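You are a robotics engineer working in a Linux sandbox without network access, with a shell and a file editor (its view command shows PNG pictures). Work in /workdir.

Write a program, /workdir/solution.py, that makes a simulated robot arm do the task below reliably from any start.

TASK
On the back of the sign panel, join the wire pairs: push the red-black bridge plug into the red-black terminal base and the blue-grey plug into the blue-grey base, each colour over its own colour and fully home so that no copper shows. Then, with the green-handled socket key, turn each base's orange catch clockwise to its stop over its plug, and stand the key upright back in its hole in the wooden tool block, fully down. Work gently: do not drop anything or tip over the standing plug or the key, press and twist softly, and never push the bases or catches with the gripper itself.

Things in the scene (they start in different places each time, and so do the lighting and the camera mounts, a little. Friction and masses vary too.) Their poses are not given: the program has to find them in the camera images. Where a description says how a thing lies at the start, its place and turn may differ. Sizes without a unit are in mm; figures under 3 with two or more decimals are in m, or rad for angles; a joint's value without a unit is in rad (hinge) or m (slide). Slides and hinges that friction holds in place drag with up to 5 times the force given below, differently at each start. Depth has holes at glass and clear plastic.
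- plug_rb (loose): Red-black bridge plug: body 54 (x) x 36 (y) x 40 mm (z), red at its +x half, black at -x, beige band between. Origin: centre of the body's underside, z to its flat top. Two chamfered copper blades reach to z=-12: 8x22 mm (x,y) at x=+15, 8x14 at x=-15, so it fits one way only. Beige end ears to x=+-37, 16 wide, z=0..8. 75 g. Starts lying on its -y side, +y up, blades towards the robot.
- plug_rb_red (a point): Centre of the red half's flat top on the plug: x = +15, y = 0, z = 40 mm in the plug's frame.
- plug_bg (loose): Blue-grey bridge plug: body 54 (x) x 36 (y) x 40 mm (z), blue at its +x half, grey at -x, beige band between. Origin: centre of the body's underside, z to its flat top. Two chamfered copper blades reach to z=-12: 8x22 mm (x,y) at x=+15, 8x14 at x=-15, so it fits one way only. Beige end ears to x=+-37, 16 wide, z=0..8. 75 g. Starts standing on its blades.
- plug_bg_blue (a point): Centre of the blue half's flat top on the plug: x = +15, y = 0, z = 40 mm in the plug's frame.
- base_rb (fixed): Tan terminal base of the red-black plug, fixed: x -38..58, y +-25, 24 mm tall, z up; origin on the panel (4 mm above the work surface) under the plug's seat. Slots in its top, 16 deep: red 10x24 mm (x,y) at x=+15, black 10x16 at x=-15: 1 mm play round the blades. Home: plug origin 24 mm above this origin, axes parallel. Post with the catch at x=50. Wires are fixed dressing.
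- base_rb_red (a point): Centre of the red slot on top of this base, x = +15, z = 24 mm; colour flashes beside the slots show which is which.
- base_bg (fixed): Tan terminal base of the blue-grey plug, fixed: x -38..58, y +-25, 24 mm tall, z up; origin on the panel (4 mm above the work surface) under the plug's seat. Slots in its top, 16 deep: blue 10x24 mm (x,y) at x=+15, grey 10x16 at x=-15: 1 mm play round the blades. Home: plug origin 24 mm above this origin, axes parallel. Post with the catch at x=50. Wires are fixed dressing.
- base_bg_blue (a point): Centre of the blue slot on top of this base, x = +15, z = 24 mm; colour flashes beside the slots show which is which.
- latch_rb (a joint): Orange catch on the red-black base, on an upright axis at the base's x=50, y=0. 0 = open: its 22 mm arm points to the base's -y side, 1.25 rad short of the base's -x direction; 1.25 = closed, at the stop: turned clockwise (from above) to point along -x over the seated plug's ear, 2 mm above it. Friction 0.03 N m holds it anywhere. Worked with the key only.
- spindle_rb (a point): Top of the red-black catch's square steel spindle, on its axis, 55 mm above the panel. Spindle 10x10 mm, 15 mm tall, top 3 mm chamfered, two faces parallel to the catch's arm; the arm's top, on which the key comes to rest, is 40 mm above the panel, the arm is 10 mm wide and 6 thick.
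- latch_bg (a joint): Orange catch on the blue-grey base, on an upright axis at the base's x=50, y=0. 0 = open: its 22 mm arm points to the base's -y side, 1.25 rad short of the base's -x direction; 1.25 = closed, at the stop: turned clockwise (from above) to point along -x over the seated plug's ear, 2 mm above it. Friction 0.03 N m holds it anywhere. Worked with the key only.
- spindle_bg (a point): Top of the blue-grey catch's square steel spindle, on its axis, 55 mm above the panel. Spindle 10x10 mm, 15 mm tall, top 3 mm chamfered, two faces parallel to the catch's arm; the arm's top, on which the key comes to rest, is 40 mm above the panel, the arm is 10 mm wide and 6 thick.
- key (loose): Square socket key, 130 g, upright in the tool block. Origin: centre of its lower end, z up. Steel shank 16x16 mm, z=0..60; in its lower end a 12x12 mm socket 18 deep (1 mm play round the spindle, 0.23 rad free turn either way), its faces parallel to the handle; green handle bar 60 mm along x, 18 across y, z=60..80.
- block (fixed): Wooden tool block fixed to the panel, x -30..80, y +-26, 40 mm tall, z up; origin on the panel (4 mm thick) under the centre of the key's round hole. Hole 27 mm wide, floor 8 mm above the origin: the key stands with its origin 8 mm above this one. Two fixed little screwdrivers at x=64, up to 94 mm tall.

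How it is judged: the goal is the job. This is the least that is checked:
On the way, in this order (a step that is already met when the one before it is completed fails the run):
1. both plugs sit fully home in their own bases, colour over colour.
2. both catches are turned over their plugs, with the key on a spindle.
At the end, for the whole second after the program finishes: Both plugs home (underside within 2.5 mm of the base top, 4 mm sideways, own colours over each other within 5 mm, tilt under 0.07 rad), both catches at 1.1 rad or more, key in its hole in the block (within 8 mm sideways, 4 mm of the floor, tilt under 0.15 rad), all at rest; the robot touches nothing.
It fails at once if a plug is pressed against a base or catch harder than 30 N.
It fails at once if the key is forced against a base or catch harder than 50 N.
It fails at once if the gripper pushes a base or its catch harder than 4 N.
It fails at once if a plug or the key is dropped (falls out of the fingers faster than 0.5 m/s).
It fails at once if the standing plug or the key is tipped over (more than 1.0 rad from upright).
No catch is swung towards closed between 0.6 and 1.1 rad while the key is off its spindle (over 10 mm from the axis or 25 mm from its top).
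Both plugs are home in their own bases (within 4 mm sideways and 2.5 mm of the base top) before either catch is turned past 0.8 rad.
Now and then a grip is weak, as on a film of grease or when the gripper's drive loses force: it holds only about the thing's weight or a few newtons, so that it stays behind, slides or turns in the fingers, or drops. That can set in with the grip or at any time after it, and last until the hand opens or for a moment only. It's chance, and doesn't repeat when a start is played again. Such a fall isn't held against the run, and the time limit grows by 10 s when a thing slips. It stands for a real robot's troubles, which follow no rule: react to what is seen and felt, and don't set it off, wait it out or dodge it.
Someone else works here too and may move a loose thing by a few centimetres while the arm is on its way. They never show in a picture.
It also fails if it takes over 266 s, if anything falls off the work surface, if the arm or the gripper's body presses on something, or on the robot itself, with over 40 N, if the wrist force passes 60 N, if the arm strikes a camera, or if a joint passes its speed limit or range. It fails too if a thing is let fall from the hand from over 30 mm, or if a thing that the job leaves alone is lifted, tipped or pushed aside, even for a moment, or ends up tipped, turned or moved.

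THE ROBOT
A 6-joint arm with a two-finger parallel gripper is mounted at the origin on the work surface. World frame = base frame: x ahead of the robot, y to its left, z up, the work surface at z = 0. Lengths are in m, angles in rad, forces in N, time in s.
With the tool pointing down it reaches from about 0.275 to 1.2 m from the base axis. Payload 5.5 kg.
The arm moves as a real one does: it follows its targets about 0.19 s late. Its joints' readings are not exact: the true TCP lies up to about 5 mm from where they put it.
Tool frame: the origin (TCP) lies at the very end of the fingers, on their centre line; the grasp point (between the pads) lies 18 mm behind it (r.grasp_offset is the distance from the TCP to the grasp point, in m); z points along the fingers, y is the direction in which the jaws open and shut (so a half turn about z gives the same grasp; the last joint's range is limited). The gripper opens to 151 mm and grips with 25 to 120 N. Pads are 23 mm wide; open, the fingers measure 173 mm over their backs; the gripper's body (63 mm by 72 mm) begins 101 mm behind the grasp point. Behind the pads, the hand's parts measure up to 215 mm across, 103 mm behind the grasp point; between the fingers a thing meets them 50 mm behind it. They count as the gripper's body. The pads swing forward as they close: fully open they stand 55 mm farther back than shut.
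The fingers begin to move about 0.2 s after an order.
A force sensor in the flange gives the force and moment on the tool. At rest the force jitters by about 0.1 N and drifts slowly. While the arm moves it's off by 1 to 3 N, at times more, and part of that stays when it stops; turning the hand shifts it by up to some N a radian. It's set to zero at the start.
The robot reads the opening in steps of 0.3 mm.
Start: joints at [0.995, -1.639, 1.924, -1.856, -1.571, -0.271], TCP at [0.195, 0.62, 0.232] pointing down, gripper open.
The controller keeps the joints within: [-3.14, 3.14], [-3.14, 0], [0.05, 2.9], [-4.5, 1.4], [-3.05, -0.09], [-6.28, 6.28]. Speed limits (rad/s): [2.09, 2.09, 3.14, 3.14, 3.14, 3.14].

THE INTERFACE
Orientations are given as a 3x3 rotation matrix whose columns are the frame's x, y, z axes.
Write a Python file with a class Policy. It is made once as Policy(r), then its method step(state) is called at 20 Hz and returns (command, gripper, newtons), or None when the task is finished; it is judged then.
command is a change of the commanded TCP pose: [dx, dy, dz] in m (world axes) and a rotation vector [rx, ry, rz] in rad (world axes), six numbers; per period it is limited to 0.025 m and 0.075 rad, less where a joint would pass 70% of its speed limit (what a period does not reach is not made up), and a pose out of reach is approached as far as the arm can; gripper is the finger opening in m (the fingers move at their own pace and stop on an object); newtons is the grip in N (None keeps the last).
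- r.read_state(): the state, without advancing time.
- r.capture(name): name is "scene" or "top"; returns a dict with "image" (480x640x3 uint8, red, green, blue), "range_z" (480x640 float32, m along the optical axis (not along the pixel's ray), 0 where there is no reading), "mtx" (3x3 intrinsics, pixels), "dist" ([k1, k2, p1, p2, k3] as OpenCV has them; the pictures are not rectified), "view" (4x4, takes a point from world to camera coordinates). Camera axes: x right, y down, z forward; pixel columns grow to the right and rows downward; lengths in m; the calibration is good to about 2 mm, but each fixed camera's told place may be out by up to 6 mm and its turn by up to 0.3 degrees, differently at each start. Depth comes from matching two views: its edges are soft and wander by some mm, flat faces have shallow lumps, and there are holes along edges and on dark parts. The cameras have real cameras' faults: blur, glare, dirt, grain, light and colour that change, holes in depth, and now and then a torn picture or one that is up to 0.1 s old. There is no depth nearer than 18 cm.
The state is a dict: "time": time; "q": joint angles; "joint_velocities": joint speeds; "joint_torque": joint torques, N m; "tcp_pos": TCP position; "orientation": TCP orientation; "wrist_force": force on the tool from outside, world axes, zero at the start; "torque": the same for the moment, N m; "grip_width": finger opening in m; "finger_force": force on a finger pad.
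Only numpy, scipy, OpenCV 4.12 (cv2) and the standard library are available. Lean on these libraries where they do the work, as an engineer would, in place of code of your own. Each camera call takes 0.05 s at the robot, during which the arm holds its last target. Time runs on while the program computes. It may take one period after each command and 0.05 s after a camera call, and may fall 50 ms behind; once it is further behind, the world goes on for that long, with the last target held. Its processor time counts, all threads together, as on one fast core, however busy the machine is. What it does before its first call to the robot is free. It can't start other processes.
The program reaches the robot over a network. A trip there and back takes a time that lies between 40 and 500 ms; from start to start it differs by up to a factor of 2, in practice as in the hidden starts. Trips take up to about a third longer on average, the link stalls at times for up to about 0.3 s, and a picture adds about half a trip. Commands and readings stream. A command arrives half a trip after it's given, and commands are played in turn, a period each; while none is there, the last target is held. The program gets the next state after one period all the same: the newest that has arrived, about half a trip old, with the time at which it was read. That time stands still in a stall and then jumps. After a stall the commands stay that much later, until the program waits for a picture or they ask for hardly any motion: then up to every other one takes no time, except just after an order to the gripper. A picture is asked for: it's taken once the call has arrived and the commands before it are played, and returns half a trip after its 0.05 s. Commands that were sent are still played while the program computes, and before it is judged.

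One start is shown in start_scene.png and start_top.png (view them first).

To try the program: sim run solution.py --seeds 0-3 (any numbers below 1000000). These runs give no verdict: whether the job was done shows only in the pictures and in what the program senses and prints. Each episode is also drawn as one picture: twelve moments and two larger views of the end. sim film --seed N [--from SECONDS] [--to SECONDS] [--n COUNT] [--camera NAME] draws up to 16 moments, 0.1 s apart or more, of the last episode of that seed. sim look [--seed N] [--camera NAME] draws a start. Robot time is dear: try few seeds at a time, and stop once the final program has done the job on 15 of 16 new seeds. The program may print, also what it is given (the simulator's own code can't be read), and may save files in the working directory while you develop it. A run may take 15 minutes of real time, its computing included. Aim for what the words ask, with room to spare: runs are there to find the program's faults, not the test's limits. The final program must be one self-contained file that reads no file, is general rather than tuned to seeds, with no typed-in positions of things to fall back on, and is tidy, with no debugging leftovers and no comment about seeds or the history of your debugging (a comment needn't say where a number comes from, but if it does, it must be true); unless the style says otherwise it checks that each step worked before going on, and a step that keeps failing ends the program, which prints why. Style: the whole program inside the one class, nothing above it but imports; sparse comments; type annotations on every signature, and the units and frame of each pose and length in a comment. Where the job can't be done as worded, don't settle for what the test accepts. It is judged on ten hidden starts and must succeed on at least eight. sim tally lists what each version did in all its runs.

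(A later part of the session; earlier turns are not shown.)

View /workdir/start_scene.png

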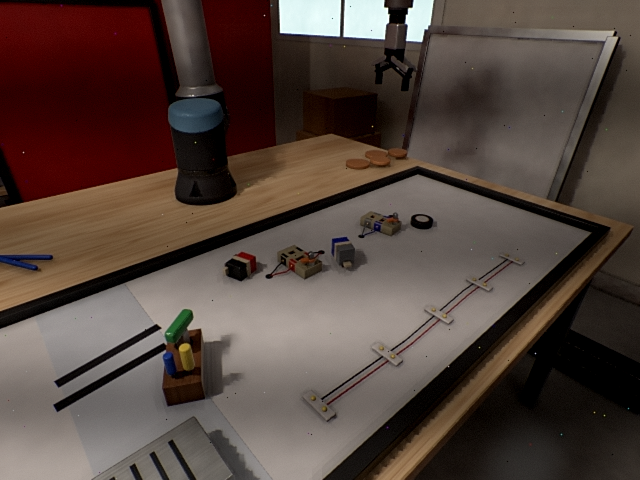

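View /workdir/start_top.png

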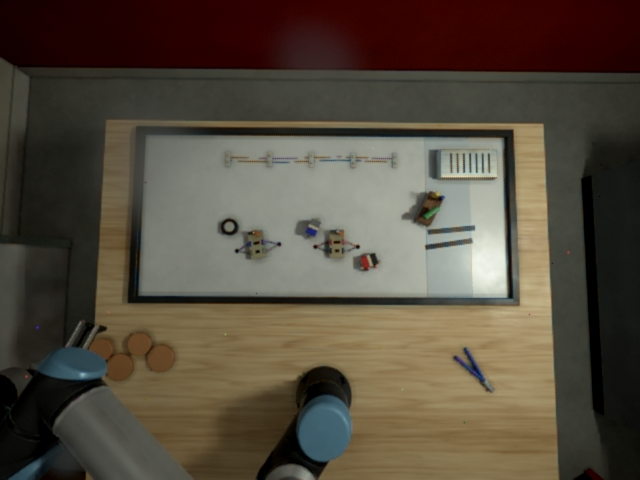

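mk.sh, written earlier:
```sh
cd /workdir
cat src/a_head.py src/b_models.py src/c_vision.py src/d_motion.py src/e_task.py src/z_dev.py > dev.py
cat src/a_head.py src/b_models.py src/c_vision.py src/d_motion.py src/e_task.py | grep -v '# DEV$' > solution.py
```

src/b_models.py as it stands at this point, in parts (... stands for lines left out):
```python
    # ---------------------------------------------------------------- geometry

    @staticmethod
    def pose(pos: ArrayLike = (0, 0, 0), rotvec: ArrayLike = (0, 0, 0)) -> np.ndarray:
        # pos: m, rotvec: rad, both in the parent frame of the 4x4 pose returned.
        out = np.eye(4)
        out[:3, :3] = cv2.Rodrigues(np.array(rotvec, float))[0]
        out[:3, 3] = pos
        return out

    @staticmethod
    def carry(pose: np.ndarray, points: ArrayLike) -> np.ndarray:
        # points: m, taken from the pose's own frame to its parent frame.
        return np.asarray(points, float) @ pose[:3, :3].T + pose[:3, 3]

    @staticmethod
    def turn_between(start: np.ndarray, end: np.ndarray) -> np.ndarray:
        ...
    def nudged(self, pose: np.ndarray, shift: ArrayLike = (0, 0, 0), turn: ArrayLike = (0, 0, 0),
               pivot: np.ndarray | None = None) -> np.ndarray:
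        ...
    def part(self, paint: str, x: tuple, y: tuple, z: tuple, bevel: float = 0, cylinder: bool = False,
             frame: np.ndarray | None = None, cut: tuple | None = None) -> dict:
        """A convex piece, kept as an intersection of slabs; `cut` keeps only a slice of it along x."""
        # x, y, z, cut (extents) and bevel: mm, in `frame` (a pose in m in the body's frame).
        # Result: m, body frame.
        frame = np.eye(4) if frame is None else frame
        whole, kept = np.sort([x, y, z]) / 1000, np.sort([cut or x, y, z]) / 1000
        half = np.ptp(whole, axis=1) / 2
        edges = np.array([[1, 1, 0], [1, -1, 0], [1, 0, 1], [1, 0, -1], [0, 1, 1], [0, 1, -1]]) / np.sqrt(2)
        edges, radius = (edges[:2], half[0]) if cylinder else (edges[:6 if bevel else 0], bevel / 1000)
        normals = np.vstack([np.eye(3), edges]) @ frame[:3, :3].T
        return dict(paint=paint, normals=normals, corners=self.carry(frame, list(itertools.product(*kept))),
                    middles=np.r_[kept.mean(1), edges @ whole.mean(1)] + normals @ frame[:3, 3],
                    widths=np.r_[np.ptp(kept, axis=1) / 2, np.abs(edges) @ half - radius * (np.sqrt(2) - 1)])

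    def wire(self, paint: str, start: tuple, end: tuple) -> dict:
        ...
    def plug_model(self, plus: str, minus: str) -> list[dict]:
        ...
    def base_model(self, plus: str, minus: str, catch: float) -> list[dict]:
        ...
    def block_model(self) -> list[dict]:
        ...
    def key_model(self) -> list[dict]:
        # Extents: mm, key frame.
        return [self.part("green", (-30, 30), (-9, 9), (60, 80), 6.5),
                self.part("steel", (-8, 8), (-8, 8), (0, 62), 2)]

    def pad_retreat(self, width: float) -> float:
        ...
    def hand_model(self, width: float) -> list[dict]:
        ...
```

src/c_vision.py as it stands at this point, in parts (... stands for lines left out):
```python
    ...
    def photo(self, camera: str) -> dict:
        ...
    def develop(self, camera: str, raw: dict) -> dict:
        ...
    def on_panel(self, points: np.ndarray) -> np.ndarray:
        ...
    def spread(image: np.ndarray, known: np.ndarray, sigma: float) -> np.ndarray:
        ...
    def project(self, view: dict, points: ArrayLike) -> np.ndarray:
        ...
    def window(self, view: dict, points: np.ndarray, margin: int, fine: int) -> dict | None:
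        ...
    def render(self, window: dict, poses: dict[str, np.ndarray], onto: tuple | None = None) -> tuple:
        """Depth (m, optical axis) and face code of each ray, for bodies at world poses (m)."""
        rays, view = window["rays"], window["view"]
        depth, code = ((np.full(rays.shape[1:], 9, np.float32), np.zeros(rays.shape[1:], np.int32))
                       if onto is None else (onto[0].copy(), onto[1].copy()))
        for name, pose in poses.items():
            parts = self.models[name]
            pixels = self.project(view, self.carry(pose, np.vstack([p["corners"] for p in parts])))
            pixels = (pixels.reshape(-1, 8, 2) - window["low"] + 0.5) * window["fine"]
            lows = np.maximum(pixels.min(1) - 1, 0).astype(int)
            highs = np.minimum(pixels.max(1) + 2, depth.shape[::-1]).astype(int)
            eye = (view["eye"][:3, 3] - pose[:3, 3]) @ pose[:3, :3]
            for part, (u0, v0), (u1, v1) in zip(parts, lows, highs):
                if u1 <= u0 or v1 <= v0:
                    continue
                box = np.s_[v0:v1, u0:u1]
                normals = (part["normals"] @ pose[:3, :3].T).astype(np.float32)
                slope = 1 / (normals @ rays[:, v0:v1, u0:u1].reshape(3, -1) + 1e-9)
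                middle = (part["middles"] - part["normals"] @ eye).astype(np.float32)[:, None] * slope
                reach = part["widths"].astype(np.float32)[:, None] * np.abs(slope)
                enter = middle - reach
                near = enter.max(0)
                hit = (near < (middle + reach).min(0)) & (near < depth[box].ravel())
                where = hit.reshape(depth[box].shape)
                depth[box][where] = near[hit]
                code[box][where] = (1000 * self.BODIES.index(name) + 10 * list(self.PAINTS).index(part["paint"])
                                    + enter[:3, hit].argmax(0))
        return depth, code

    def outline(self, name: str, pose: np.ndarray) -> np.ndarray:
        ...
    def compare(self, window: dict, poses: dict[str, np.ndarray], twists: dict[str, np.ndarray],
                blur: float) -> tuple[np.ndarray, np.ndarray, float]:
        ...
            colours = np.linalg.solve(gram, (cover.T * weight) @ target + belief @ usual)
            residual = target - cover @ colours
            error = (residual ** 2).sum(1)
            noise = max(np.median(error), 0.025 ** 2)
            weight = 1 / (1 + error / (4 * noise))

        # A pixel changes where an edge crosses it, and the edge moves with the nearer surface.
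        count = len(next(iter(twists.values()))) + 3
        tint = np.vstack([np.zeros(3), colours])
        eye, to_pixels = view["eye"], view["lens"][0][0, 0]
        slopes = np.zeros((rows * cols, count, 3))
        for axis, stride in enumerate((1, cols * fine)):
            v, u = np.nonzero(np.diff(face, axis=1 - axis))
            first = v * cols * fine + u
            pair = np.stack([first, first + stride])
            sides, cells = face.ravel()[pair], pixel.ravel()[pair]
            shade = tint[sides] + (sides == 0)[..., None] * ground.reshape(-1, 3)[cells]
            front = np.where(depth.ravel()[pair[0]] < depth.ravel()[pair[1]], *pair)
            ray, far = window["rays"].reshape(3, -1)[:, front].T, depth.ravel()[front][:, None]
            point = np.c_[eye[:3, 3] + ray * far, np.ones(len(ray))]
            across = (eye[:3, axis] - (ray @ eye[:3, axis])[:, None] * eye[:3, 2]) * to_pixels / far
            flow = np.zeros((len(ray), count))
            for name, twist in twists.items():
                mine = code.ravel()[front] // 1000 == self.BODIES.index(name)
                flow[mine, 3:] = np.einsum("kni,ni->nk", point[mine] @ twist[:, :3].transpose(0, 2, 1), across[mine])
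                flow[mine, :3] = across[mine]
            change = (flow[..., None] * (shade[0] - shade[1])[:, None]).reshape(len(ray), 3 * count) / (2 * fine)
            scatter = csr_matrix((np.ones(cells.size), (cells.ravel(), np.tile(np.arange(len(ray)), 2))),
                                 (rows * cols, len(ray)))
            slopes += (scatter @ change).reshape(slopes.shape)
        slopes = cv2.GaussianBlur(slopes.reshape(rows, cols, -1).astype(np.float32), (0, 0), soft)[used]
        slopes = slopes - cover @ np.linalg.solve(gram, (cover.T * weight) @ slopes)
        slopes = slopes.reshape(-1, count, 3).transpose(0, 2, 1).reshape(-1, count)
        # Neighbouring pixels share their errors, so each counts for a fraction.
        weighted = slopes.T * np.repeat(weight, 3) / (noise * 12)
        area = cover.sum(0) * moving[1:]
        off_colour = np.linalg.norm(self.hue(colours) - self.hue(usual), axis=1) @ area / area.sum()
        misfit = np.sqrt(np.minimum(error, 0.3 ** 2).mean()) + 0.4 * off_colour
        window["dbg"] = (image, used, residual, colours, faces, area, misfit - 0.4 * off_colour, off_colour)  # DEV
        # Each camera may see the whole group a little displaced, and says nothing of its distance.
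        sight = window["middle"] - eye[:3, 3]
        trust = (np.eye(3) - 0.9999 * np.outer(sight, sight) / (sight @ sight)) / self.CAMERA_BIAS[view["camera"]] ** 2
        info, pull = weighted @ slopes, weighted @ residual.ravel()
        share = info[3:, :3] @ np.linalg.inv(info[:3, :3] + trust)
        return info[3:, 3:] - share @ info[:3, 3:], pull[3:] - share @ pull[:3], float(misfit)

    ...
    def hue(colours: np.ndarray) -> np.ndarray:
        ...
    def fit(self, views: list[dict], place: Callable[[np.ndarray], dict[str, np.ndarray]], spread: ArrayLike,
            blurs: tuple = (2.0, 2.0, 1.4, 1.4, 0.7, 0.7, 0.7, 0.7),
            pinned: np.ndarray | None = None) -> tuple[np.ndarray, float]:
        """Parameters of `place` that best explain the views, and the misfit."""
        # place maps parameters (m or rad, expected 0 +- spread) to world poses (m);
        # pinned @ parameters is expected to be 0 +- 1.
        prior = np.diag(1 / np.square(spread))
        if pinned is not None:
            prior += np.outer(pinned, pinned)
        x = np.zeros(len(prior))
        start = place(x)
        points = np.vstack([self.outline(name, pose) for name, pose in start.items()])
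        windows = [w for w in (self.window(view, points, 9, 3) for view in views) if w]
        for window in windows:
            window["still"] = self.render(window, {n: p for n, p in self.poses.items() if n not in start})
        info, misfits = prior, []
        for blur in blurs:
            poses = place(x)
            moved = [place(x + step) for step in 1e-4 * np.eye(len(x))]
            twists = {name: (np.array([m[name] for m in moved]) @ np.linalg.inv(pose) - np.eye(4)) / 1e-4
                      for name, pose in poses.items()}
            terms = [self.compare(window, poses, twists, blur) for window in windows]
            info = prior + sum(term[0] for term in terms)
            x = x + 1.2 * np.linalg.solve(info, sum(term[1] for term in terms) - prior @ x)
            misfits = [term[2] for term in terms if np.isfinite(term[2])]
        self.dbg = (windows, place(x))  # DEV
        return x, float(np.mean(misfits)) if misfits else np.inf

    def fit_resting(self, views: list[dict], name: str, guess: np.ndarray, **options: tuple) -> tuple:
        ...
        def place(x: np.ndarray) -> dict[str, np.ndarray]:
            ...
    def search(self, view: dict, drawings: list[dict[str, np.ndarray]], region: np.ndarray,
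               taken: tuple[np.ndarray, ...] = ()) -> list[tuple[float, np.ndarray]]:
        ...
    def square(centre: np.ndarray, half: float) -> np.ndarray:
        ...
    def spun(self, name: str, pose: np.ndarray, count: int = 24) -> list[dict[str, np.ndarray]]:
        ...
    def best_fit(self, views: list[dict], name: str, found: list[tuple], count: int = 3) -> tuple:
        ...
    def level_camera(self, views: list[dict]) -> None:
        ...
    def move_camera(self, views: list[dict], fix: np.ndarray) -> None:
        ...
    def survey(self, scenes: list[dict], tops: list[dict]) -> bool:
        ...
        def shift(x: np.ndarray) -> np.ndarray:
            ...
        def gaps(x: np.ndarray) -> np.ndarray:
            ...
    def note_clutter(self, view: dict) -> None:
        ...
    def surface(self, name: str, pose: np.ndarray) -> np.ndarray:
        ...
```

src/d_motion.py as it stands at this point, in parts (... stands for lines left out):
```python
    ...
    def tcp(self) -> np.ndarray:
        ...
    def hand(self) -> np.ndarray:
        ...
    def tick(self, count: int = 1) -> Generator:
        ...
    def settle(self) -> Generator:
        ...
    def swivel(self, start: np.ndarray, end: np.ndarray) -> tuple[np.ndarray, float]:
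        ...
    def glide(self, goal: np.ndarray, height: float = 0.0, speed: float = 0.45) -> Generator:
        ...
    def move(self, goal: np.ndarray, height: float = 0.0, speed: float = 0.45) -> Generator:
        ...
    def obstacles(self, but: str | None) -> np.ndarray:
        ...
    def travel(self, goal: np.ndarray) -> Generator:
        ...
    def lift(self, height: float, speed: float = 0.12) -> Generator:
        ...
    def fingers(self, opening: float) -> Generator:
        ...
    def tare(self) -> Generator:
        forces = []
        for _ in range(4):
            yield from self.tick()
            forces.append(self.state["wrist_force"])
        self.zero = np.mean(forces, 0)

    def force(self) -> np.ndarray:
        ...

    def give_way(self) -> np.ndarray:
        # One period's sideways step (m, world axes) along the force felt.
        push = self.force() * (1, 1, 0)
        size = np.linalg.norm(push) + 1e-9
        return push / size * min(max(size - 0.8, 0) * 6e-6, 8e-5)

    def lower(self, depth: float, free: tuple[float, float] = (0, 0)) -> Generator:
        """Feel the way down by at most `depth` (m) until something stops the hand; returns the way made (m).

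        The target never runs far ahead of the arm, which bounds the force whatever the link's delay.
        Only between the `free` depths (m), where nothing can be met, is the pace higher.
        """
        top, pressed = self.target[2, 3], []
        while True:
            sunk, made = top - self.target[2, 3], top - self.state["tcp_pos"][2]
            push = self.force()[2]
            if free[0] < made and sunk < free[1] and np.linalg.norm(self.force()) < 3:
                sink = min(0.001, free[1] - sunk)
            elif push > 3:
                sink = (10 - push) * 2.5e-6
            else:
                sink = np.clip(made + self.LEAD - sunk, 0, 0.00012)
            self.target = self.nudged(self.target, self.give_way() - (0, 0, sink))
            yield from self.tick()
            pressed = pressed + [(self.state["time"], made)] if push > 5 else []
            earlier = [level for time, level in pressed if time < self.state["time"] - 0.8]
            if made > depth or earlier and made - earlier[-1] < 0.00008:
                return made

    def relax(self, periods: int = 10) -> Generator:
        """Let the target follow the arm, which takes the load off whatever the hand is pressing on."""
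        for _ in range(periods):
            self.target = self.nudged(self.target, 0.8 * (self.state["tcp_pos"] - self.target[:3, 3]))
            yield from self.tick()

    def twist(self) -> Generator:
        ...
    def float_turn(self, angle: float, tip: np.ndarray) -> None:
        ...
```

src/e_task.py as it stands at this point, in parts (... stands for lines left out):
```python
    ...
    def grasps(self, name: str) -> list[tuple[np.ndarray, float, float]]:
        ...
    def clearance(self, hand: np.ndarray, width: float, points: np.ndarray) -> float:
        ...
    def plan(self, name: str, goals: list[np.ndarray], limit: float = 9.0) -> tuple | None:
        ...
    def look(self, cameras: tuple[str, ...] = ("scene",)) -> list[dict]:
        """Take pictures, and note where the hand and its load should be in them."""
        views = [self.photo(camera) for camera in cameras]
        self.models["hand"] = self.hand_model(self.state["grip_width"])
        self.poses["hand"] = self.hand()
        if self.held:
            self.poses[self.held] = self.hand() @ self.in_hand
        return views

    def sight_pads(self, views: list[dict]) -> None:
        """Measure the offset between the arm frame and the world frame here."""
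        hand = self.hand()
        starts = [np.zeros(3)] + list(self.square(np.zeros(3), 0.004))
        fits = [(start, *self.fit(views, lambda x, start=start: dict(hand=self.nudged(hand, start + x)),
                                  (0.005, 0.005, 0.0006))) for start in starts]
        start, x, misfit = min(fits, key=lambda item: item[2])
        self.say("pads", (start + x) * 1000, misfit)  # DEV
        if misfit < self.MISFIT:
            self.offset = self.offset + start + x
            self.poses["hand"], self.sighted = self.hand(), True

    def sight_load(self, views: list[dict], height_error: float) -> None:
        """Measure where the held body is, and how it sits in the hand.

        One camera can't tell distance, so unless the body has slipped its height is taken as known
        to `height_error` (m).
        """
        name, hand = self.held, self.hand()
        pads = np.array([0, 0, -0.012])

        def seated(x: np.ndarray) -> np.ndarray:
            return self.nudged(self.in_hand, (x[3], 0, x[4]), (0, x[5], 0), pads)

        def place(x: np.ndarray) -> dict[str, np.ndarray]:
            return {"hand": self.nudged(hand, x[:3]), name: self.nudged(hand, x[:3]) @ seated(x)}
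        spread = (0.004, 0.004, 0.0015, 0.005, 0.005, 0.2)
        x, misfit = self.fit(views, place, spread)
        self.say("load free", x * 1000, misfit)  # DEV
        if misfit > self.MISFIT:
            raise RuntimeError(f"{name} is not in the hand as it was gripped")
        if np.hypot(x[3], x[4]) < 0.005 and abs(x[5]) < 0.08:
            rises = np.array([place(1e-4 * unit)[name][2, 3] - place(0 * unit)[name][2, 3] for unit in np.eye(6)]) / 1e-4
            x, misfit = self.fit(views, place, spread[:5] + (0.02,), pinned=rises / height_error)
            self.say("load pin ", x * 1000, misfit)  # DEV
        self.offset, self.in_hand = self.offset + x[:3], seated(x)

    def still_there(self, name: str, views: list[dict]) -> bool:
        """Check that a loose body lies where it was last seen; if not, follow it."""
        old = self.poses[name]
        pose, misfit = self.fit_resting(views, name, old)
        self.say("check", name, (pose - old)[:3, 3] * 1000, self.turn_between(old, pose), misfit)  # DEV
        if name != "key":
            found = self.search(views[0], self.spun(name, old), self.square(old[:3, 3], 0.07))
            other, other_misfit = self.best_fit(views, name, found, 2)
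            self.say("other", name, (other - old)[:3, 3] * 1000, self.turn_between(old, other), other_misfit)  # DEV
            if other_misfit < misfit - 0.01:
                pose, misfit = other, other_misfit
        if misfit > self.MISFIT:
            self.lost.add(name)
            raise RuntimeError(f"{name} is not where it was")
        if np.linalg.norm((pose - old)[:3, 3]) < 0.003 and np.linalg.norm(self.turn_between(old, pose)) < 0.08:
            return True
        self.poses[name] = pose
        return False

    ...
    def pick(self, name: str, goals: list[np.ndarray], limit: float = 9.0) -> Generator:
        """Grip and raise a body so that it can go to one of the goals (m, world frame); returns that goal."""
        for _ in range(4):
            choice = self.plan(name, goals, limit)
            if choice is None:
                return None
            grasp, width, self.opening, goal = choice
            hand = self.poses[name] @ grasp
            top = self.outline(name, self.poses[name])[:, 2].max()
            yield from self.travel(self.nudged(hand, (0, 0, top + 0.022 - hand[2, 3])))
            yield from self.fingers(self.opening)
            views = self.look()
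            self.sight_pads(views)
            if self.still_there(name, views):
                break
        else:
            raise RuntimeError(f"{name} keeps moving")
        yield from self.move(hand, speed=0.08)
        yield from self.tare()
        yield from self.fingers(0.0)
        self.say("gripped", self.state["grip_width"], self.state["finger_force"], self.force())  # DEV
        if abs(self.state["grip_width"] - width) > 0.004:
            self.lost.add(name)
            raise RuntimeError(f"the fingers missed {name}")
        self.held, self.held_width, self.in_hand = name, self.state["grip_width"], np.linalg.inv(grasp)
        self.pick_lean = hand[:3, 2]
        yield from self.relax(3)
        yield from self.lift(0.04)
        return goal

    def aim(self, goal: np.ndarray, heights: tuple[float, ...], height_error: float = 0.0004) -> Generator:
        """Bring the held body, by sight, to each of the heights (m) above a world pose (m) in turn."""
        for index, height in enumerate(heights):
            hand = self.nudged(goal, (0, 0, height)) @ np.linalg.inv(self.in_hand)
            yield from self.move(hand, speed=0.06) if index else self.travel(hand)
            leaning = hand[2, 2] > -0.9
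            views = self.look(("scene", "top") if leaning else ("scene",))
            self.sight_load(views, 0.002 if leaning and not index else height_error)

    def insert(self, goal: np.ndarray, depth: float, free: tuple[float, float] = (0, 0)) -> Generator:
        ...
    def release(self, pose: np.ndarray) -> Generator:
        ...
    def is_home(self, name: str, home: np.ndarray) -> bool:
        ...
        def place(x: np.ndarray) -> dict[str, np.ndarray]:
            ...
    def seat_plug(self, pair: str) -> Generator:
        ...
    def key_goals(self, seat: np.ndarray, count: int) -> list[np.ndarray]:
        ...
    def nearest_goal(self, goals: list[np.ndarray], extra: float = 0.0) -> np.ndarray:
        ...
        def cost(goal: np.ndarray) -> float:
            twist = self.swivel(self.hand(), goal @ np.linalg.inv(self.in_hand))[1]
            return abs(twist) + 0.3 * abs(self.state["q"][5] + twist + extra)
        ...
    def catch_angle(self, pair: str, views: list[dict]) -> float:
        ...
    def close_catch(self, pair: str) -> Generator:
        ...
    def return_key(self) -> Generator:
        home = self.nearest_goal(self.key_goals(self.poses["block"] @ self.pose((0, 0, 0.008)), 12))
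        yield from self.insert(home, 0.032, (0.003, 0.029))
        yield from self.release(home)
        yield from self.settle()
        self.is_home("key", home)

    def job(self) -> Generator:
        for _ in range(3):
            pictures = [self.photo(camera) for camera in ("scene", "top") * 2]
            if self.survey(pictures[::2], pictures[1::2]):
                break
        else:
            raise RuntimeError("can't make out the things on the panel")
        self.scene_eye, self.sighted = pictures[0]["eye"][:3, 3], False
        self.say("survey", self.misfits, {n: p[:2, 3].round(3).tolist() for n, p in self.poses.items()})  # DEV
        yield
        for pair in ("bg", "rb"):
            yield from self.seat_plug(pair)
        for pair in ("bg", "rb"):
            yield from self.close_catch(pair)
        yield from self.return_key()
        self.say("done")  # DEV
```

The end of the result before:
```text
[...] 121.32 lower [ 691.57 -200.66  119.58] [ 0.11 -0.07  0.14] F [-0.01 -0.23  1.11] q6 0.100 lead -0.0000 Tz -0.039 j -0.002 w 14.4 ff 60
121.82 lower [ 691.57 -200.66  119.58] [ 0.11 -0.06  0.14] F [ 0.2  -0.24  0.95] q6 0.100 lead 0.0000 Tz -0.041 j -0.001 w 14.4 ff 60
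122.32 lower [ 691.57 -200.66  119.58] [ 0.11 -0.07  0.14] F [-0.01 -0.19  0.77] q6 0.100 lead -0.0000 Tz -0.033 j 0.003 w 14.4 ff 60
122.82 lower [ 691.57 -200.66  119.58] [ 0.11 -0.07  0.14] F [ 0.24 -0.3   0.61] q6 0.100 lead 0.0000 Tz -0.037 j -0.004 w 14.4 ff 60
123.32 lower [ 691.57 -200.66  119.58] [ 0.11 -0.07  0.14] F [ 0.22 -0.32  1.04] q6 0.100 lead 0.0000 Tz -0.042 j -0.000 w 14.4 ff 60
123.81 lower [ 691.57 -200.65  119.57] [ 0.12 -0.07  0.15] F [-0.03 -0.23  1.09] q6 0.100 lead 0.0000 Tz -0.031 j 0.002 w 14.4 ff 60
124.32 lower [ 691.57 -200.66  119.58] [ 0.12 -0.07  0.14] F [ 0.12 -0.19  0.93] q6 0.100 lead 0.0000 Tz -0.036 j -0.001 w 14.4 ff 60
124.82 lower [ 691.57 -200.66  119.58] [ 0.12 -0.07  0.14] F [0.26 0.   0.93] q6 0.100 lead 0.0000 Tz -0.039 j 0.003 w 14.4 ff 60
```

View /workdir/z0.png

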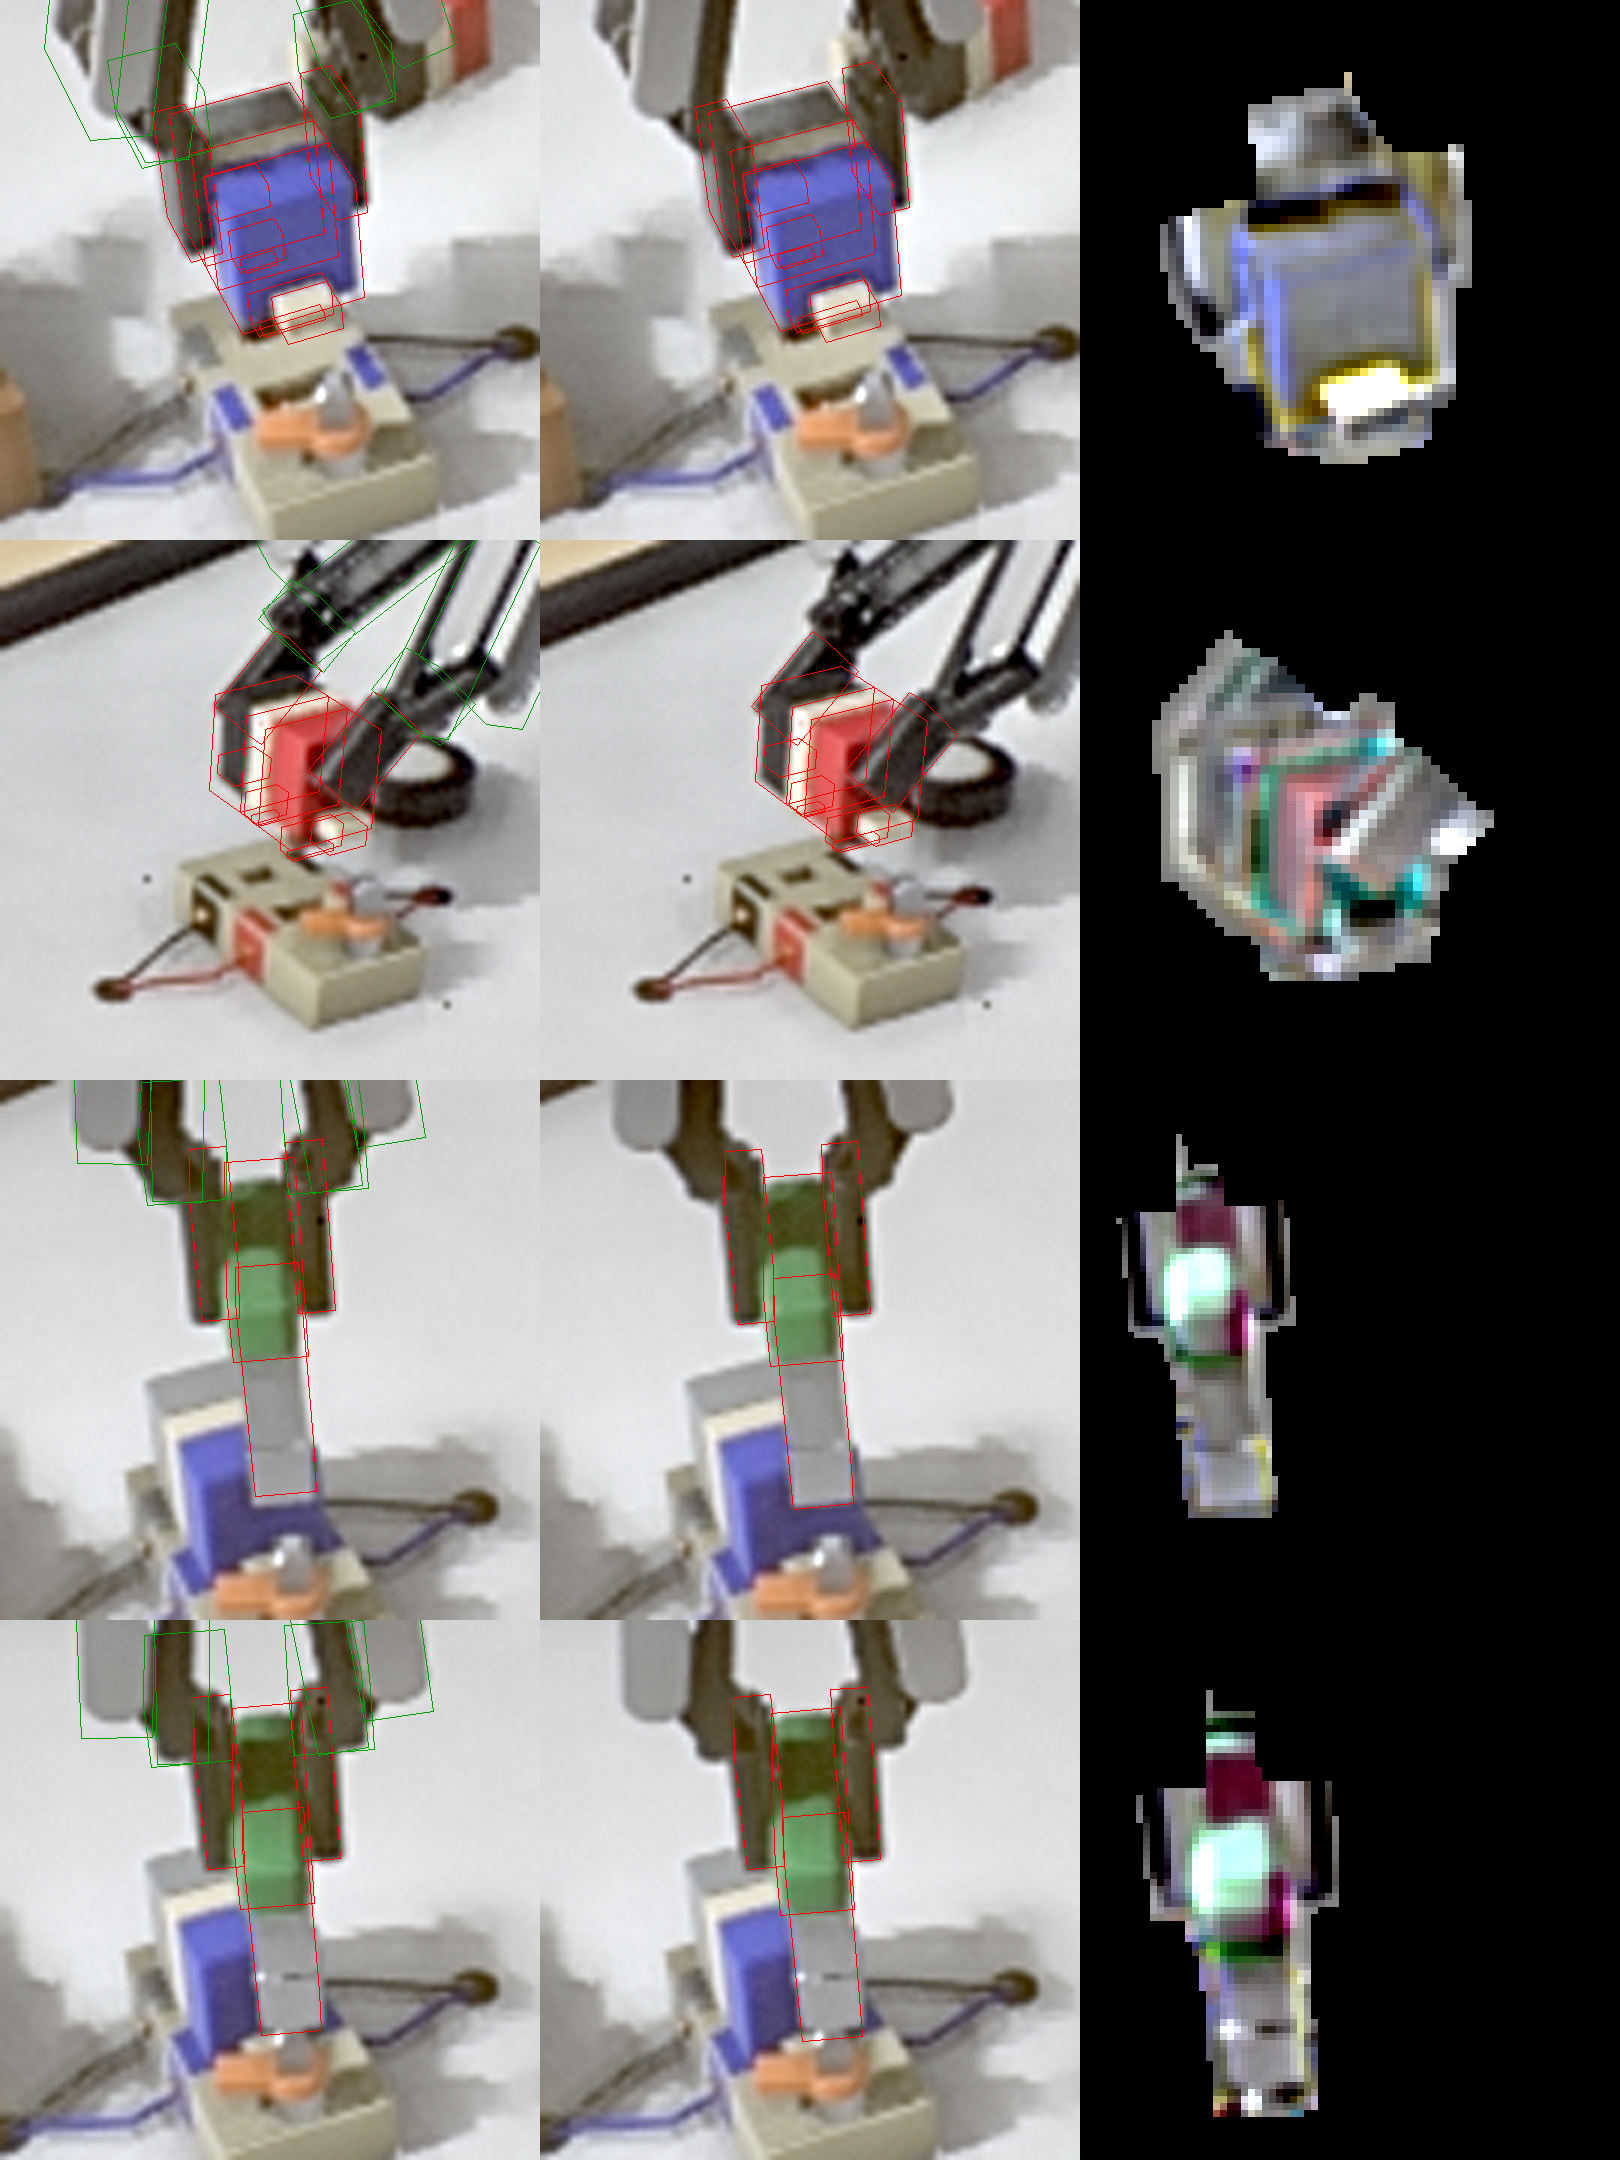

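```bash
cd /workdir; python3 - <<'E'
s=open('src/b_models.py').read()
s=s.replace('''frame: np.ndarray | None = None, cut: tuple | None = None) -> dict:
        """A convex piece, kept as an intersection of slabs; `cut` keeps only a slice of it along x."""''','''frame: np.ndarray | None = None, cut: tuple | None = None, zone: int = 0) -> dict:
        """A convex piece, kept as an intersection of slabs.

        `cut` keeps only a slice of it along x; pieces in different zones may be differently lit.
        """''').replace('''return dict(paint=paint, normals=normals, corners=self.carry(frame, list(itertools.product(*kept))),''','''return dict(paint=paint, code=10 * list(self.PAINTS).index(paint) + 3 * zone, normals=normals,
                    corners=self.carry(frame, list(itertools.product(*kept))),''')
s=s.replace('''        return [self.part("green", (-30, 30), (-9, 9), (60, 80), 6.5),
                self.part("steel", (-8, 8), (-8, 8), (0, 62), 2)]''','''        return [self.part("green", (-30, 30), (-9, 9), (60, 80), 6, cut=cut, zone=zone)
                for zone, cut in enumerate(((-30, -14), (-14.1, 14.1), (14, 30)))] + [
            self.part("steel", (-8, 8), (-8, 8), (0, 62), 1.5)]''')
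open('src/b_models.py','w').write(s)
s=open('src/c_vision.py').read()
s=s.replace('''(1000 * self.BODIES.index(name) + 10 * list(self.PAINTS).index(part["paint"])
                                    + enter[:3, hit].argmax(0))''','''1000 * self.BODIES.index(name) + part["code"] + enter[:3, hit].argmax(0)''')
s=s.replace("count = len(next(iter(twists.values()))) + 3","loose = 3 * len(twists)\n        count = loose + len(next(iter(twists.values())))")
s=s.replace("v, u = np.nonzero(np.diff(face, axis=1 - axis))","v, u = np.nonzero(np.diff(code // 10 * 3 + code % 10 % 3, axis=1 - axis))")
s=s.replace("for name, twist in twists.items():\n                mine","for index, (name, twist) in enumerate(twists.items()):\n                mine").replace("flow[mine, 3:]","flow[mine, loose:]").replace("flow[mine, :3]","flow[mine, 3 * index:3 * index + 3]")
a=s.index("        # Each camera may see");b=s.index("    @staticmethod\n    def hue")
s=s[:a]+'''        # A camera may see the bodies a little displaced, and their apparent size is no guide to distance.
        sight = window["middle"] - eye[:3, 3]
        single = 0.0002 ** 2 * np.eye(3) + 0.02 ** 2 * np.outer(sight, sight) / (sight @ sight)
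        common = self.CAMERA_BIAS[view["camera"]] ** 2 * np.eye(3)
        trust = np.linalg.inv(np.kron(np.eye(len(twists)), single) + np.tile(common, (len(twists), len(twists))))
        info, pull = weighted @ slopes, weighted @ residual.ravel()
        share = info[loose:, :loose] @ np.linalg.inv(info[:loose, :loose] + trust)
        return info[loose:, loose:] - share @ info[:loose, loose:], pull[loose:] - share @ pull[:loose], float(misfit)

'''+s[b:]
s=s.replace('''            pinned: np.ndarray | None = None) ->''','''            pinned: np.ndarray | None = None, guess: ArrayLike = 0.0) ->''').replace("x = np.zeros(len(prior))","x = np.zeros(len(prior)) + guess")
open('src/c_vision.py','w').write(s)

s=open('src/d_motion.py').read()
a=s.index('    def lower(');b=s.index('    def relax(')
s=s[:a]+'''    def lower(self, depth: float, free: tuple[float, float] = (0, 0), lead: float = LEAD) -> Generator:
        """Feel the way down until something stops the hand, at most by `depth` (m); returns the way made (m).

        The target runs at most `lead` (m) ahead of the arm, which bounds the force whatever the link's
        delay. Only between the `free` depths (m), where nothing can be met, is the pace higher.
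        """
        top, trail = self.target[2, 3], []
        while True:
            now, push = self.state["time"], self.force()[2]
            sunk, made = top - self.target[2, 3], top - self.state["tcp_pos"][2]
            if free[0] < made and sunk < free[1] - 1e-5 and np.linalg.norm(self.force()) < 2.5:
                sink = min(0.001, free[1] - sunk)
            else:
                sink = np.clip(made + lead - sunk, -0.0001 if push > 14 else 0, 0.00015)
            self.target = self.nudged(self.target, self.give_way() - (0, 0, sink))
            yield from self.tick()
            trail.append((now, made, push))
            earlier = [(level, force) for time, level, force in trail if time < now - 0.8]
            stopped = earlier and min(push, earlier[-1][1]) > 4 and made - earlier[-1][0] < 0.00008
            stuck = len(trail) > 60 and made - trail[-60][1] < 0.0001
            if made > depth or stopped or stuck:
                return made

'''+s[b:]
open('src/d_motion.py','w').write(s)

s=open('src/e_task.py').read()
s=s.replace('self.hand_model(self.state["grip_width"])','self.hand_model(self.state["grip_width"] + (0.002 if self.held else 0))')
a=s.index('    def sight_pads(');b=s.index('    def still_there(')
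s=s[:a]+'''    def sight_pads(self, views: list[dict]) -> None:
        """Measure the level part of the offset between the arm frame and the world frame here."""
        hand = self.hand()

        def place(x: np.ndarray) -> dict[str, np.ndarray]:
            return dict(hand=self.nudged(hand, (x[0], x[1], 0)))
        x, misfit = min((self.fit(views, place, (0.006, 0.006), guess=guess[:2])
                         for guess in [np.zeros(3), *self.square(np.zeros(3), 0.004)]), key=lambda item: item[1])
        self.say("pads", x * 1000, misfit)  # DEV
        if misfit < self.MISFIT:
            self.offset = self.offset + (*x, 0)
            self.poses["hand"] = self.hand()

    def sight_load(self, views: list[dict], height_error: float, thorough: bool = False) -> bool:
        """Measure where the held body is and how it sits in the hand; False if it has slipped there.

        One camera can't tell distance, so unless the body has slipped its height is taken as known
        to `height_error` (m).
        """
        name, hand = self.held, self.hand()

        # x: shift of the hand (m, world frame); shift along x and z (m) and turn about y (rad) in the tool frame.
        def seated(x: np.ndarray) -> np.ndarray:
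            return self.nudged(self.in_hand, (x[3], 0, x[4]), (0, x[5], 0), np.array([0, 0, -0.012]))

        def place(x: np.ndarray) -> dict[str, np.ndarray]:
            return {"hand": self.nudged(hand, x[:3]), name: self.nudged(hand, x[:3]) @ seated(x)}

        def best(guesses: list, spread: tuple, **options: Any) -> tuple[np.ndarray, float]:
            rough = [self.fit(views, place, spread, (2.0, 1.4, 1.4, 1.0), guess=guess, **options) for guess in guesses]
            return self.fit(views, place, spread, (1.0, 0.7, 0.7, 0.7), guess=min(rough, key=lambda item: item[1])[0],
                            **options)
        rises = np.array([(place(1e-4 * unit)[name] - place(0 * unit)[name])[2, 3] for unit in np.eye(6)]) / 1e-4
        shifts = [np.zeros(3), *(self.square(np.zeros(3), 0.0035) if thorough else [])]
        x, misfit = best([np.r_[shift, 0, 0, 0] for shift in shifts],
                         (0.004, 0.004, 2 * height_error, 0.0015, 0.0015, 0.008), pinned=rises / height_error)
        self.say("load pin ", x * 1000, misfit)  # DEV
        slips = [(0, 0, 0), (0, 0.007, 0), (0, -0.007, 0)]
        if misfit > 0.2:
            slips += [(0, 0.014, 0), *((0, 0.003, turn) for turn in (-0.9, -0.4, 0.4, 0.9))]
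        loose, loose_misfit = best([np.r_[x[:3], slip] for slip in slips],
                                   (0.004, 0.004, height_error, 0.003, 0.008, 0.15))
        self.say("load free", loose * 1000, loose_misfit)  # DEV
        if min(misfit, loose_misfit) > self.MISFIT:
            raise RuntimeError(f"can't make out {name} in the hand")
        slipped = loose_misfit < misfit - 0.015 and (np.hypot(loose[3], loose[4]) > 0.003 or abs(loose[5]) > 0.06)
        x = loose if slipped else x
        self.offset, self.in_hand = self.offset + x[:3], seated(x)
        return not slipped

'''+s[b:]
s=s.replace("self.sight_load(views, 0.002 if leaning and not index else height_error)","self.sight_load(views, 0.002 if leaning and not index else height_error, not index)")
s=s.replace('''        for _ in range(4):
            choice = self.plan''','''        self.offset = np.r_[self.offset[:2], self.upright_offset]
        for _ in range(4):
            choice = self.plan''')
a=s.index('        yield from self.fingers(0.0)');b=s.index('        yield from self.lift(0.04)')
s=s[:a]+'''        opening = self.opening
        for _ in range(3):
            yield from self.fingers(0.0)
            self.say("gripped", self.state["grip_width"], self.state["finger_force"], self.force())  # DEV
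            if abs(self.state["grip_width"] - width + 0.002) > 0.004:
                break
            if self.state["finger_force"] > 0.5 * self.GRIP:
                self.held, self.held_width = name, self.state["grip_width"]
                break
            yield from self.fingers(opening)
        if not self.held:
            self.lost.add(name)
            yield from self.fingers(opening)
            raise RuntimeError(f"the fingers get no proper hold of {name}")
        yield from self.relax(2)
        self.in_hand = np.linalg.inv(self.nudged(hand, (0, 0, (self.hand() - hand)[2, 3]))) @ self.poses[name]
'''+s[b:]
s=s.replace('''    def job(self)''','''    def free_spot(self, near: np.ndarray, room: float) -> np.ndarray:
        # The point of the panel (m, world frame) nearest to `near` with `room` (m) to spare all round.
        (x0, x1), (y0, y1) = self.WORKSPACE
        grid = np.mgrid[x0 + 0.12:x1 - 0.08:0.01, y0 + 0.15:y1 - 0.15:0.01].reshape(2, -1).T
        space = KDTree(self.obstacles(self.held)[:, :2]).query(grid, distance_upper_bound=room)[0]
        cost = np.linalg.norm(grid - near[:2], axis=1) - 20 * np.minimum(space, room)
        return np.r_[grid[cost.argmin()], self.PANEL_Z]

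    def touch_panel(self) -> Generator:
        """Find the height offset between the arm frame and the world frame with the finger tips."""
        spot = self.free_spot((self.poses["plug_rb"] + self.poses["plug_bg"])[:3, 3] / 2, 0.06)
        self.opening, gap = 0.02, 0.007
        hand = self.hand()
        hand[:3, 3] = spot + (0, 0, gap - self.pad_retreat(self.opening))
        yield from self.travel(self.nudged(hand, (0, 0, 0.012)))
        yield from self.fingers(self.opening)
        yield from self.move(hand, speed=0.04)
        yield from self.tare()
        made = yield from self.lower(2 * gap)
        self.say("touch", (made - gap) * 1000, self.force())  # DEV
        if not 0.0003 < made < 2 * gap:
            raise RuntimeError("the panel is not felt where it is seen")
        self.upright_offset = made - gap
        yield from self.lift(0.015)

    def job(self)''').replace('''        for pair in ("bg", "rb"):
            yield from self.seat_plug''','''        yield from self.touch_panel()
        for pair in ("bg", "rb"):
            yield from self.seat_plug''').replace('self.scene_eye, self.sighted = pictures[0]["eye"][:3, 3], False','self.scene_eye = pictures[0]["eye"][:3, 3]')
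s=s.replace('''            return abs(twist) + 0.3 * abs(self.state["q"][5] + twist + extra)''','''            sight = (self.scene_eye - goal[:3, 3])[:2]
            broadside = abs((goal @ np.linalg.inv(self.in_hand))[:2, 1] @ sight) / np.linalg.norm(sight)
            return abs(twist) + 0.3 * abs(self.state["q"][5] + twist + extra) - 4 * broadside''')
open('src/e_task.py','w').write(s)
E
sed -i 's/LIMIT = 125/LIMIT = 200/' src/z_dev.py; sh mk.sh; sim run dev.py --seeds 2-3
```

```text
seed 2: ran (147.07 s, 7.22 s of it while the program computed)
  peaks (forces smoothed over 0.04 s; joint_speed as a share of its limit): {'wrist_N': 27.11, 'joint_speed': 0.65}; upsets: ['plug_rb was moved 19 mm at 6.2 s']
  printed:
    0.0 survey {'key': 0.173, 'block': 0.161, 'plug_bg': 0.172, 'plug_rb': 0.165, 'base_rb': 0.149, 'base_bg': 0.16} {'key': [0.528, -0.268], 'block': [0.529, -0.268], 'plug_bg': [0.442, 0.112], 'plug_rb': [0.477, -0.032], 'base_rb': [0.605, 0.16], 'base_bg': [0.631, -0.181]}
    13.4 touch -1.284 [-4.57   1.606 16.068]
    15.5 pads [-2.537 -1.632] 0.159
    15.5 check plug_bg [-0.123 -0.068  0.   ] [0.    0.    0.007] 0.159
    15.5 other plug_bg [-0.124 -0.068  0.   ] [0.    0.    0.007] 0.159
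    18.6 gripped 0.034 59.992 [-1.92   0.82   7.051]
    23.3 load pin  [-0.112 -0.608  0.815  2.66   1.036 -3.576] 0.188
    23.3 load free [ -1.42    0.401   0.008   1.634   2.67  -19.566] 0.183
    25.0 load pin  [-0.003 -0.002  0.079  0.085  0.097 -6.017] 0.194
    25.0 load free [ -0.05    0.124  -0.013  -0.38    0.449 -26.69 ] 0.194
    36.2 lowered -0.412 [-0.361  0.263] [-3.     2.342 11.676]
    38.3 home plug_bg [  0.124   0.212   0.384  11.262   7.33  -11.445] 0.168
    41.2 pads [ 1.588 -0.703] 0.18
    41.2 check plug_rb [17.129 -8.825  0.   ] [ 0.     0.    -0.013] 0.162
    41.2 other plug_rb [17.087 -8.824  0.   ] [-0.     0.    -0.014] 0.162
    43.0 pads [0.113 0.543] 0.103
    43.0 check plug_rb [-0.15   0.111  0.   ] [0.    0.    0.002] 0.158
    43.0 other plug_rb [-0.18  0.08  0.  ] [-0.  0.  0.] 0.158
    46.2 gripped 0.052 63.133 [2.137 0.389 7.008]
    50.8 load pin  [ 1.88  -0.664  0.914 -1.427  1.887  2.596] 0.154
    50.8 load free [ 1.717 -0.072  1.122 -1.736  2.435  7.755] 0.156
    53.0 load pin  [ 0.124 -0.628 -0.085 -0.352 -0.405 -0.66 ] 0.171
    53.0 load free [ 0.055 -0.696 -0.066 -0.562 -0.456  0.487] 0.171
    64.8 lowered -0.04 [-0.276  0.089] [-2.567  0.785 12.91 ]
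    66.8 home plug_rb [  0.296   0.231  -0.097 -19.67  -18.03   -7.76 ] 0.131
    70.6 pads [-4.99   3.408] 0.181
    70.6 check key [ 0.134 -0.233  0.   ] [ 0.     0.    -0.013] 0.211
    73.6 gripped 0.014 60.79 [-1.624  1.648  8.796]
    77.3 load pin  [ 1.866 -2.584  0.253 -0.581  0.367 -1.889] 0.179
    77.3 load free [ 1.342 -2.231 -0.042 -0.512  0.732 -3.701] 0.18
    79.0 load pin  [ 0.109  0.24   0.046 -0.182  0.067 -0.113] 0.165
    79.0 load free [-0.061  0.375 -0.005 -0.201  0.202 -0.395] 0.165
    89.1 lowered -0.209 [ 0.079 -0.053] [-1.683  1.103  9.372]
    99.8 turned 1.554
    101.9 catch [0.197 0.195 0.192 0.191 0.189 0.188 0.186 0.183 0.18  0.178 0.177]
    104.5 load pin  [ 0.912 -2.099 -0.2    0.184 -0.173  2.869] 0.163
    104.5 load free [ 1.013 -2.335 -0.084  0.213 -0.12   7.057] 0.161
    106.1 load pin  [-0.085 -0.035 -0.498  0.007 -0.606 -0.097] 0.152
    106.1 load free [ 1.439 -2.309 -0.083 -0.055 -1.554 -0.365] 0.155
    115.3 lowered 0.052 [-0.289  0.044] [-3.071  0.481 10.344]
    127.0 turned 1.594
    129.1 catch [0.154 0.155 0.157 0.158 0.157 0.155 0.153 0.15  0.148 0.146 0.145]
    132.3 load pin  [-1.198  3.701 -0.054 -0.27  -0.089  4.6  ] 0.156
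    132.3 load free [-1.071  3.664  0.017 -0.327 -0.083  5.779] 0.156
    134.1 load pin  [-0.331  0.051  0.173  0.068  0.235  1.613] 0.197
    134.1 load free [-1.229  0.429  0.001 -0.012  0.76   3.168] 0.194
    143.3 lowered 0.196 [-0.33   0.248] [-3.115  2.457 12.961]
    145.3 home key [ 0.018  0.182  1.822  7.118 26.128 17.065] 0.171
    145.3 done
    /workdir/e/r_74117.pkl
seed 3: ran (196.36 s, 7.69 s of it while the program computed)
  peaks (forces smoothed over 0.04 s; joint_speed as a share of its limit): {'wrist_N': 25.27, 'joint_speed': 0.52}; upsets: ['plug_rb was moved 25 mm at 5.5 s']
  printed:
    0.0 survey {'key': 0.147, 'block': 0.136, 'plug_bg': 0.153, 'plug_rb': 0.134, 'base_rb': 0.138, 'base_bg': 0.139} {'key': [0.428, 0.423], 'block': [0.429, 0.422], 'plug_bg': [0.433, -0.03], 'plug_rb': [0.48, 0.031], 'base_rb': [0.634, -0.084], 'base_bg': [0.546, 0.199]}
    14.1 touch -1.292 [-5.623  1.664 16.799]
    16.4 pads [-2.536 -1.661] 0.197
    16.4 check plug_bg [-0.118  0.131  0.   ] [0. 0. 0.] 0.169
    16.4 other plug_bg [-0.118  0.131  0.   ] [0. 0. 0.] 0.169
    19.6 gripped 0.034 60.233 [-1.326  0.266  5.849]
    24.0 load pin  [ 5.178 -6.351  1.116  1.825  1.61   2.247] 0.157
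    24.0 load free [ 1.866 -1.961 -0.091  1.691  4.548  1.187] 0.139
    25.7 load pin  [-0.    -0.205 -0.005  0.017  0.028  1.337] 0.139
    25.7 load free [-0.081 -0.067 -0.027 -0.087  0.146  3.641] 0.139
    39.6 lowered 1.285 [-1.154  0.263] [-5.031 -0.473 14.211]
    41.8 home plug_bg [-0.092 -0.052 -0.431  1.052  8.316  2.835] 0.14
    44.6 pads [0.519 0.509] 0.163
    44.6 check plug_rb [-12.589  21.011   0.   ] [-0.    -0.     0.006] 0.135
    44.6 other plug_rb [ 19.839 -16.15    0.   ] [-0.    -0.     0.473] 0.317
    46.6 pads [0.302 0.016] 0.116
    46.6 check plug_rb [0.508 0.025 0.   ] [-0.    -0.    -0.003] 0.149
    46.6 other plug_rb [0.51 0.04 0.  ] [-0.     0.    -0.003] 0.148
    49.9 gripped 0.052 62.936 [ 1.227 -0.026  7.598]
    54.4 load pin  [-0.194  0.324  2.537 -1.156  1.305  1.106] 0.132
    54.4 load free [-0.413  0.539  2.367 -1.197  1.377  1.497] 0.132
    57.0 load pin  [ 0.262 -0.106  0.401 -0.413  0.16   2.204] 0.14
    57.0 load free [ 0.104 -0.044  0.13  -0.474 -0.001  7.88 ] 0.141
    70.6 lowered -0.561 [-0.216  0.108] [-2.59   1.611  9.278]
    72.8 home plug_rb [  0.134   0.161   0.556  -4.482 -10.956 -12.158] 0.134
    76.1 pads [-0.125  0.774] 0.173
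    76.1 check key [ 0.368 -1.449  0.   ] [0.    0.    0.004] 0.166
    79.1 gripped 0.014 60.698 [-1.379 -0.784  7.691]
    82.4 load pin  [ 0.434 -2.816  0.017  0.352  0.09  -2.637] 0.134
    82.4 load free [ 0.003 -2.279 -0.051  0.519  0.346 -5.871] 0.133
    84.3 load pin  [-0.166 -0.518 -0.076 -0.539 -0.065 -0.197] 0.133
    84.3 load free [-0.305 -0.546 -0.029 -0.678  0.006 -1.524] 0.133
    101.5 lowered 4.004 [-0.047  0.019] [-0.555  0.349  6.088]
    104.0 load pin  [-3.967  4.688 -0.503 -0.215 -0.706  2.006] 0.151
    104.0 load free [-0.959  0.297 -0.002 -0.178 -3.593  0.371] 0.147
    127.0 lowered -3.031 [-0.113  0.016] [-1.752 -0.194 10.488]
    141.1 turned 1.682
    143.4 catch [0.142 0.141 0.143 0.144 0.145 0.146 0.149 0.151 0.153 0.155 0.154]
    146.7 load pin  [-5.245  4.848 -1.614  0.7   -2.136  4.646] 0.221
    146.7 load free [ -1.842   1.54    0.033   0.879 -10.191   6.248] 0.151
    149.3 load pin  [-0.395  0.406 -0.25   0.37  -0.314 -5.165] 0.143
    149.3 load free [ -0.007   0.152  -0.014   0.517  -0.705 -14.115] 0.143
    156.8 lowered -10.421 [-0.225  0.064] [-2.259  0.567  9.875]
    158.3 load pin  [-0.013  0.08  -0.089  0.158 -0.104  0.751] 0.137
    158.3 load free [ 0.064 -0.016 -0.008  0.184 -0.209 -1.466] 0.137
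    165.6 lowered -10.44 [-0.238  0.062] [-2.313  0.659 10.215]
    167.1 load pin  [-0.052  0.206 -0.052 -0.077 -0.065 -4.888] 0.134
    167.1 load free [  0.055   0.08   -0.008  -0.066  -0.344 -14.146] 0.135
    174.2 lowered -10.545 [-0.293  0.069] [-2.518  0.622 10.109]
    175.7 load pin  [ 0.14  -0.156  0.007  0.263  0.024  6.258] 0.134
    175.7 load free [ 0.103 -0.12  -0.009  0.16   0.128 11.466] 0.135
    183.2 lowered -10.464 [-0.251  0.109] [-2.3    0.975 10.254]
    184.6 load pin  [ 0.003  0.017 -0.159 -0.041 -0.193 -1.329] 0.134
    184.6 load free [ 0.265 -0.229 -0.012 -0.011 -0.429 -5.337] 0.134
    192.6 lowered -10.056 [-0.282  0.049] [-2.067  0.178  9.821]
    194.1 load pin  [-0.237  0.028 -0.025 -0.387 -0.034 -7.409] 0.136
    194.1 load free [ -0.427   0.212  -0.003  -0.327   0.083 -13.68 ] 0.135
    Giving up at 194 s: key does not go in
    /workdir/e/r_75457.pkl
seed 2 drawn, picture: /workdir/pics/film_15_2.png
seed 3 drawn, picture: /workdir/pics/film_15_3.png
2 run
```

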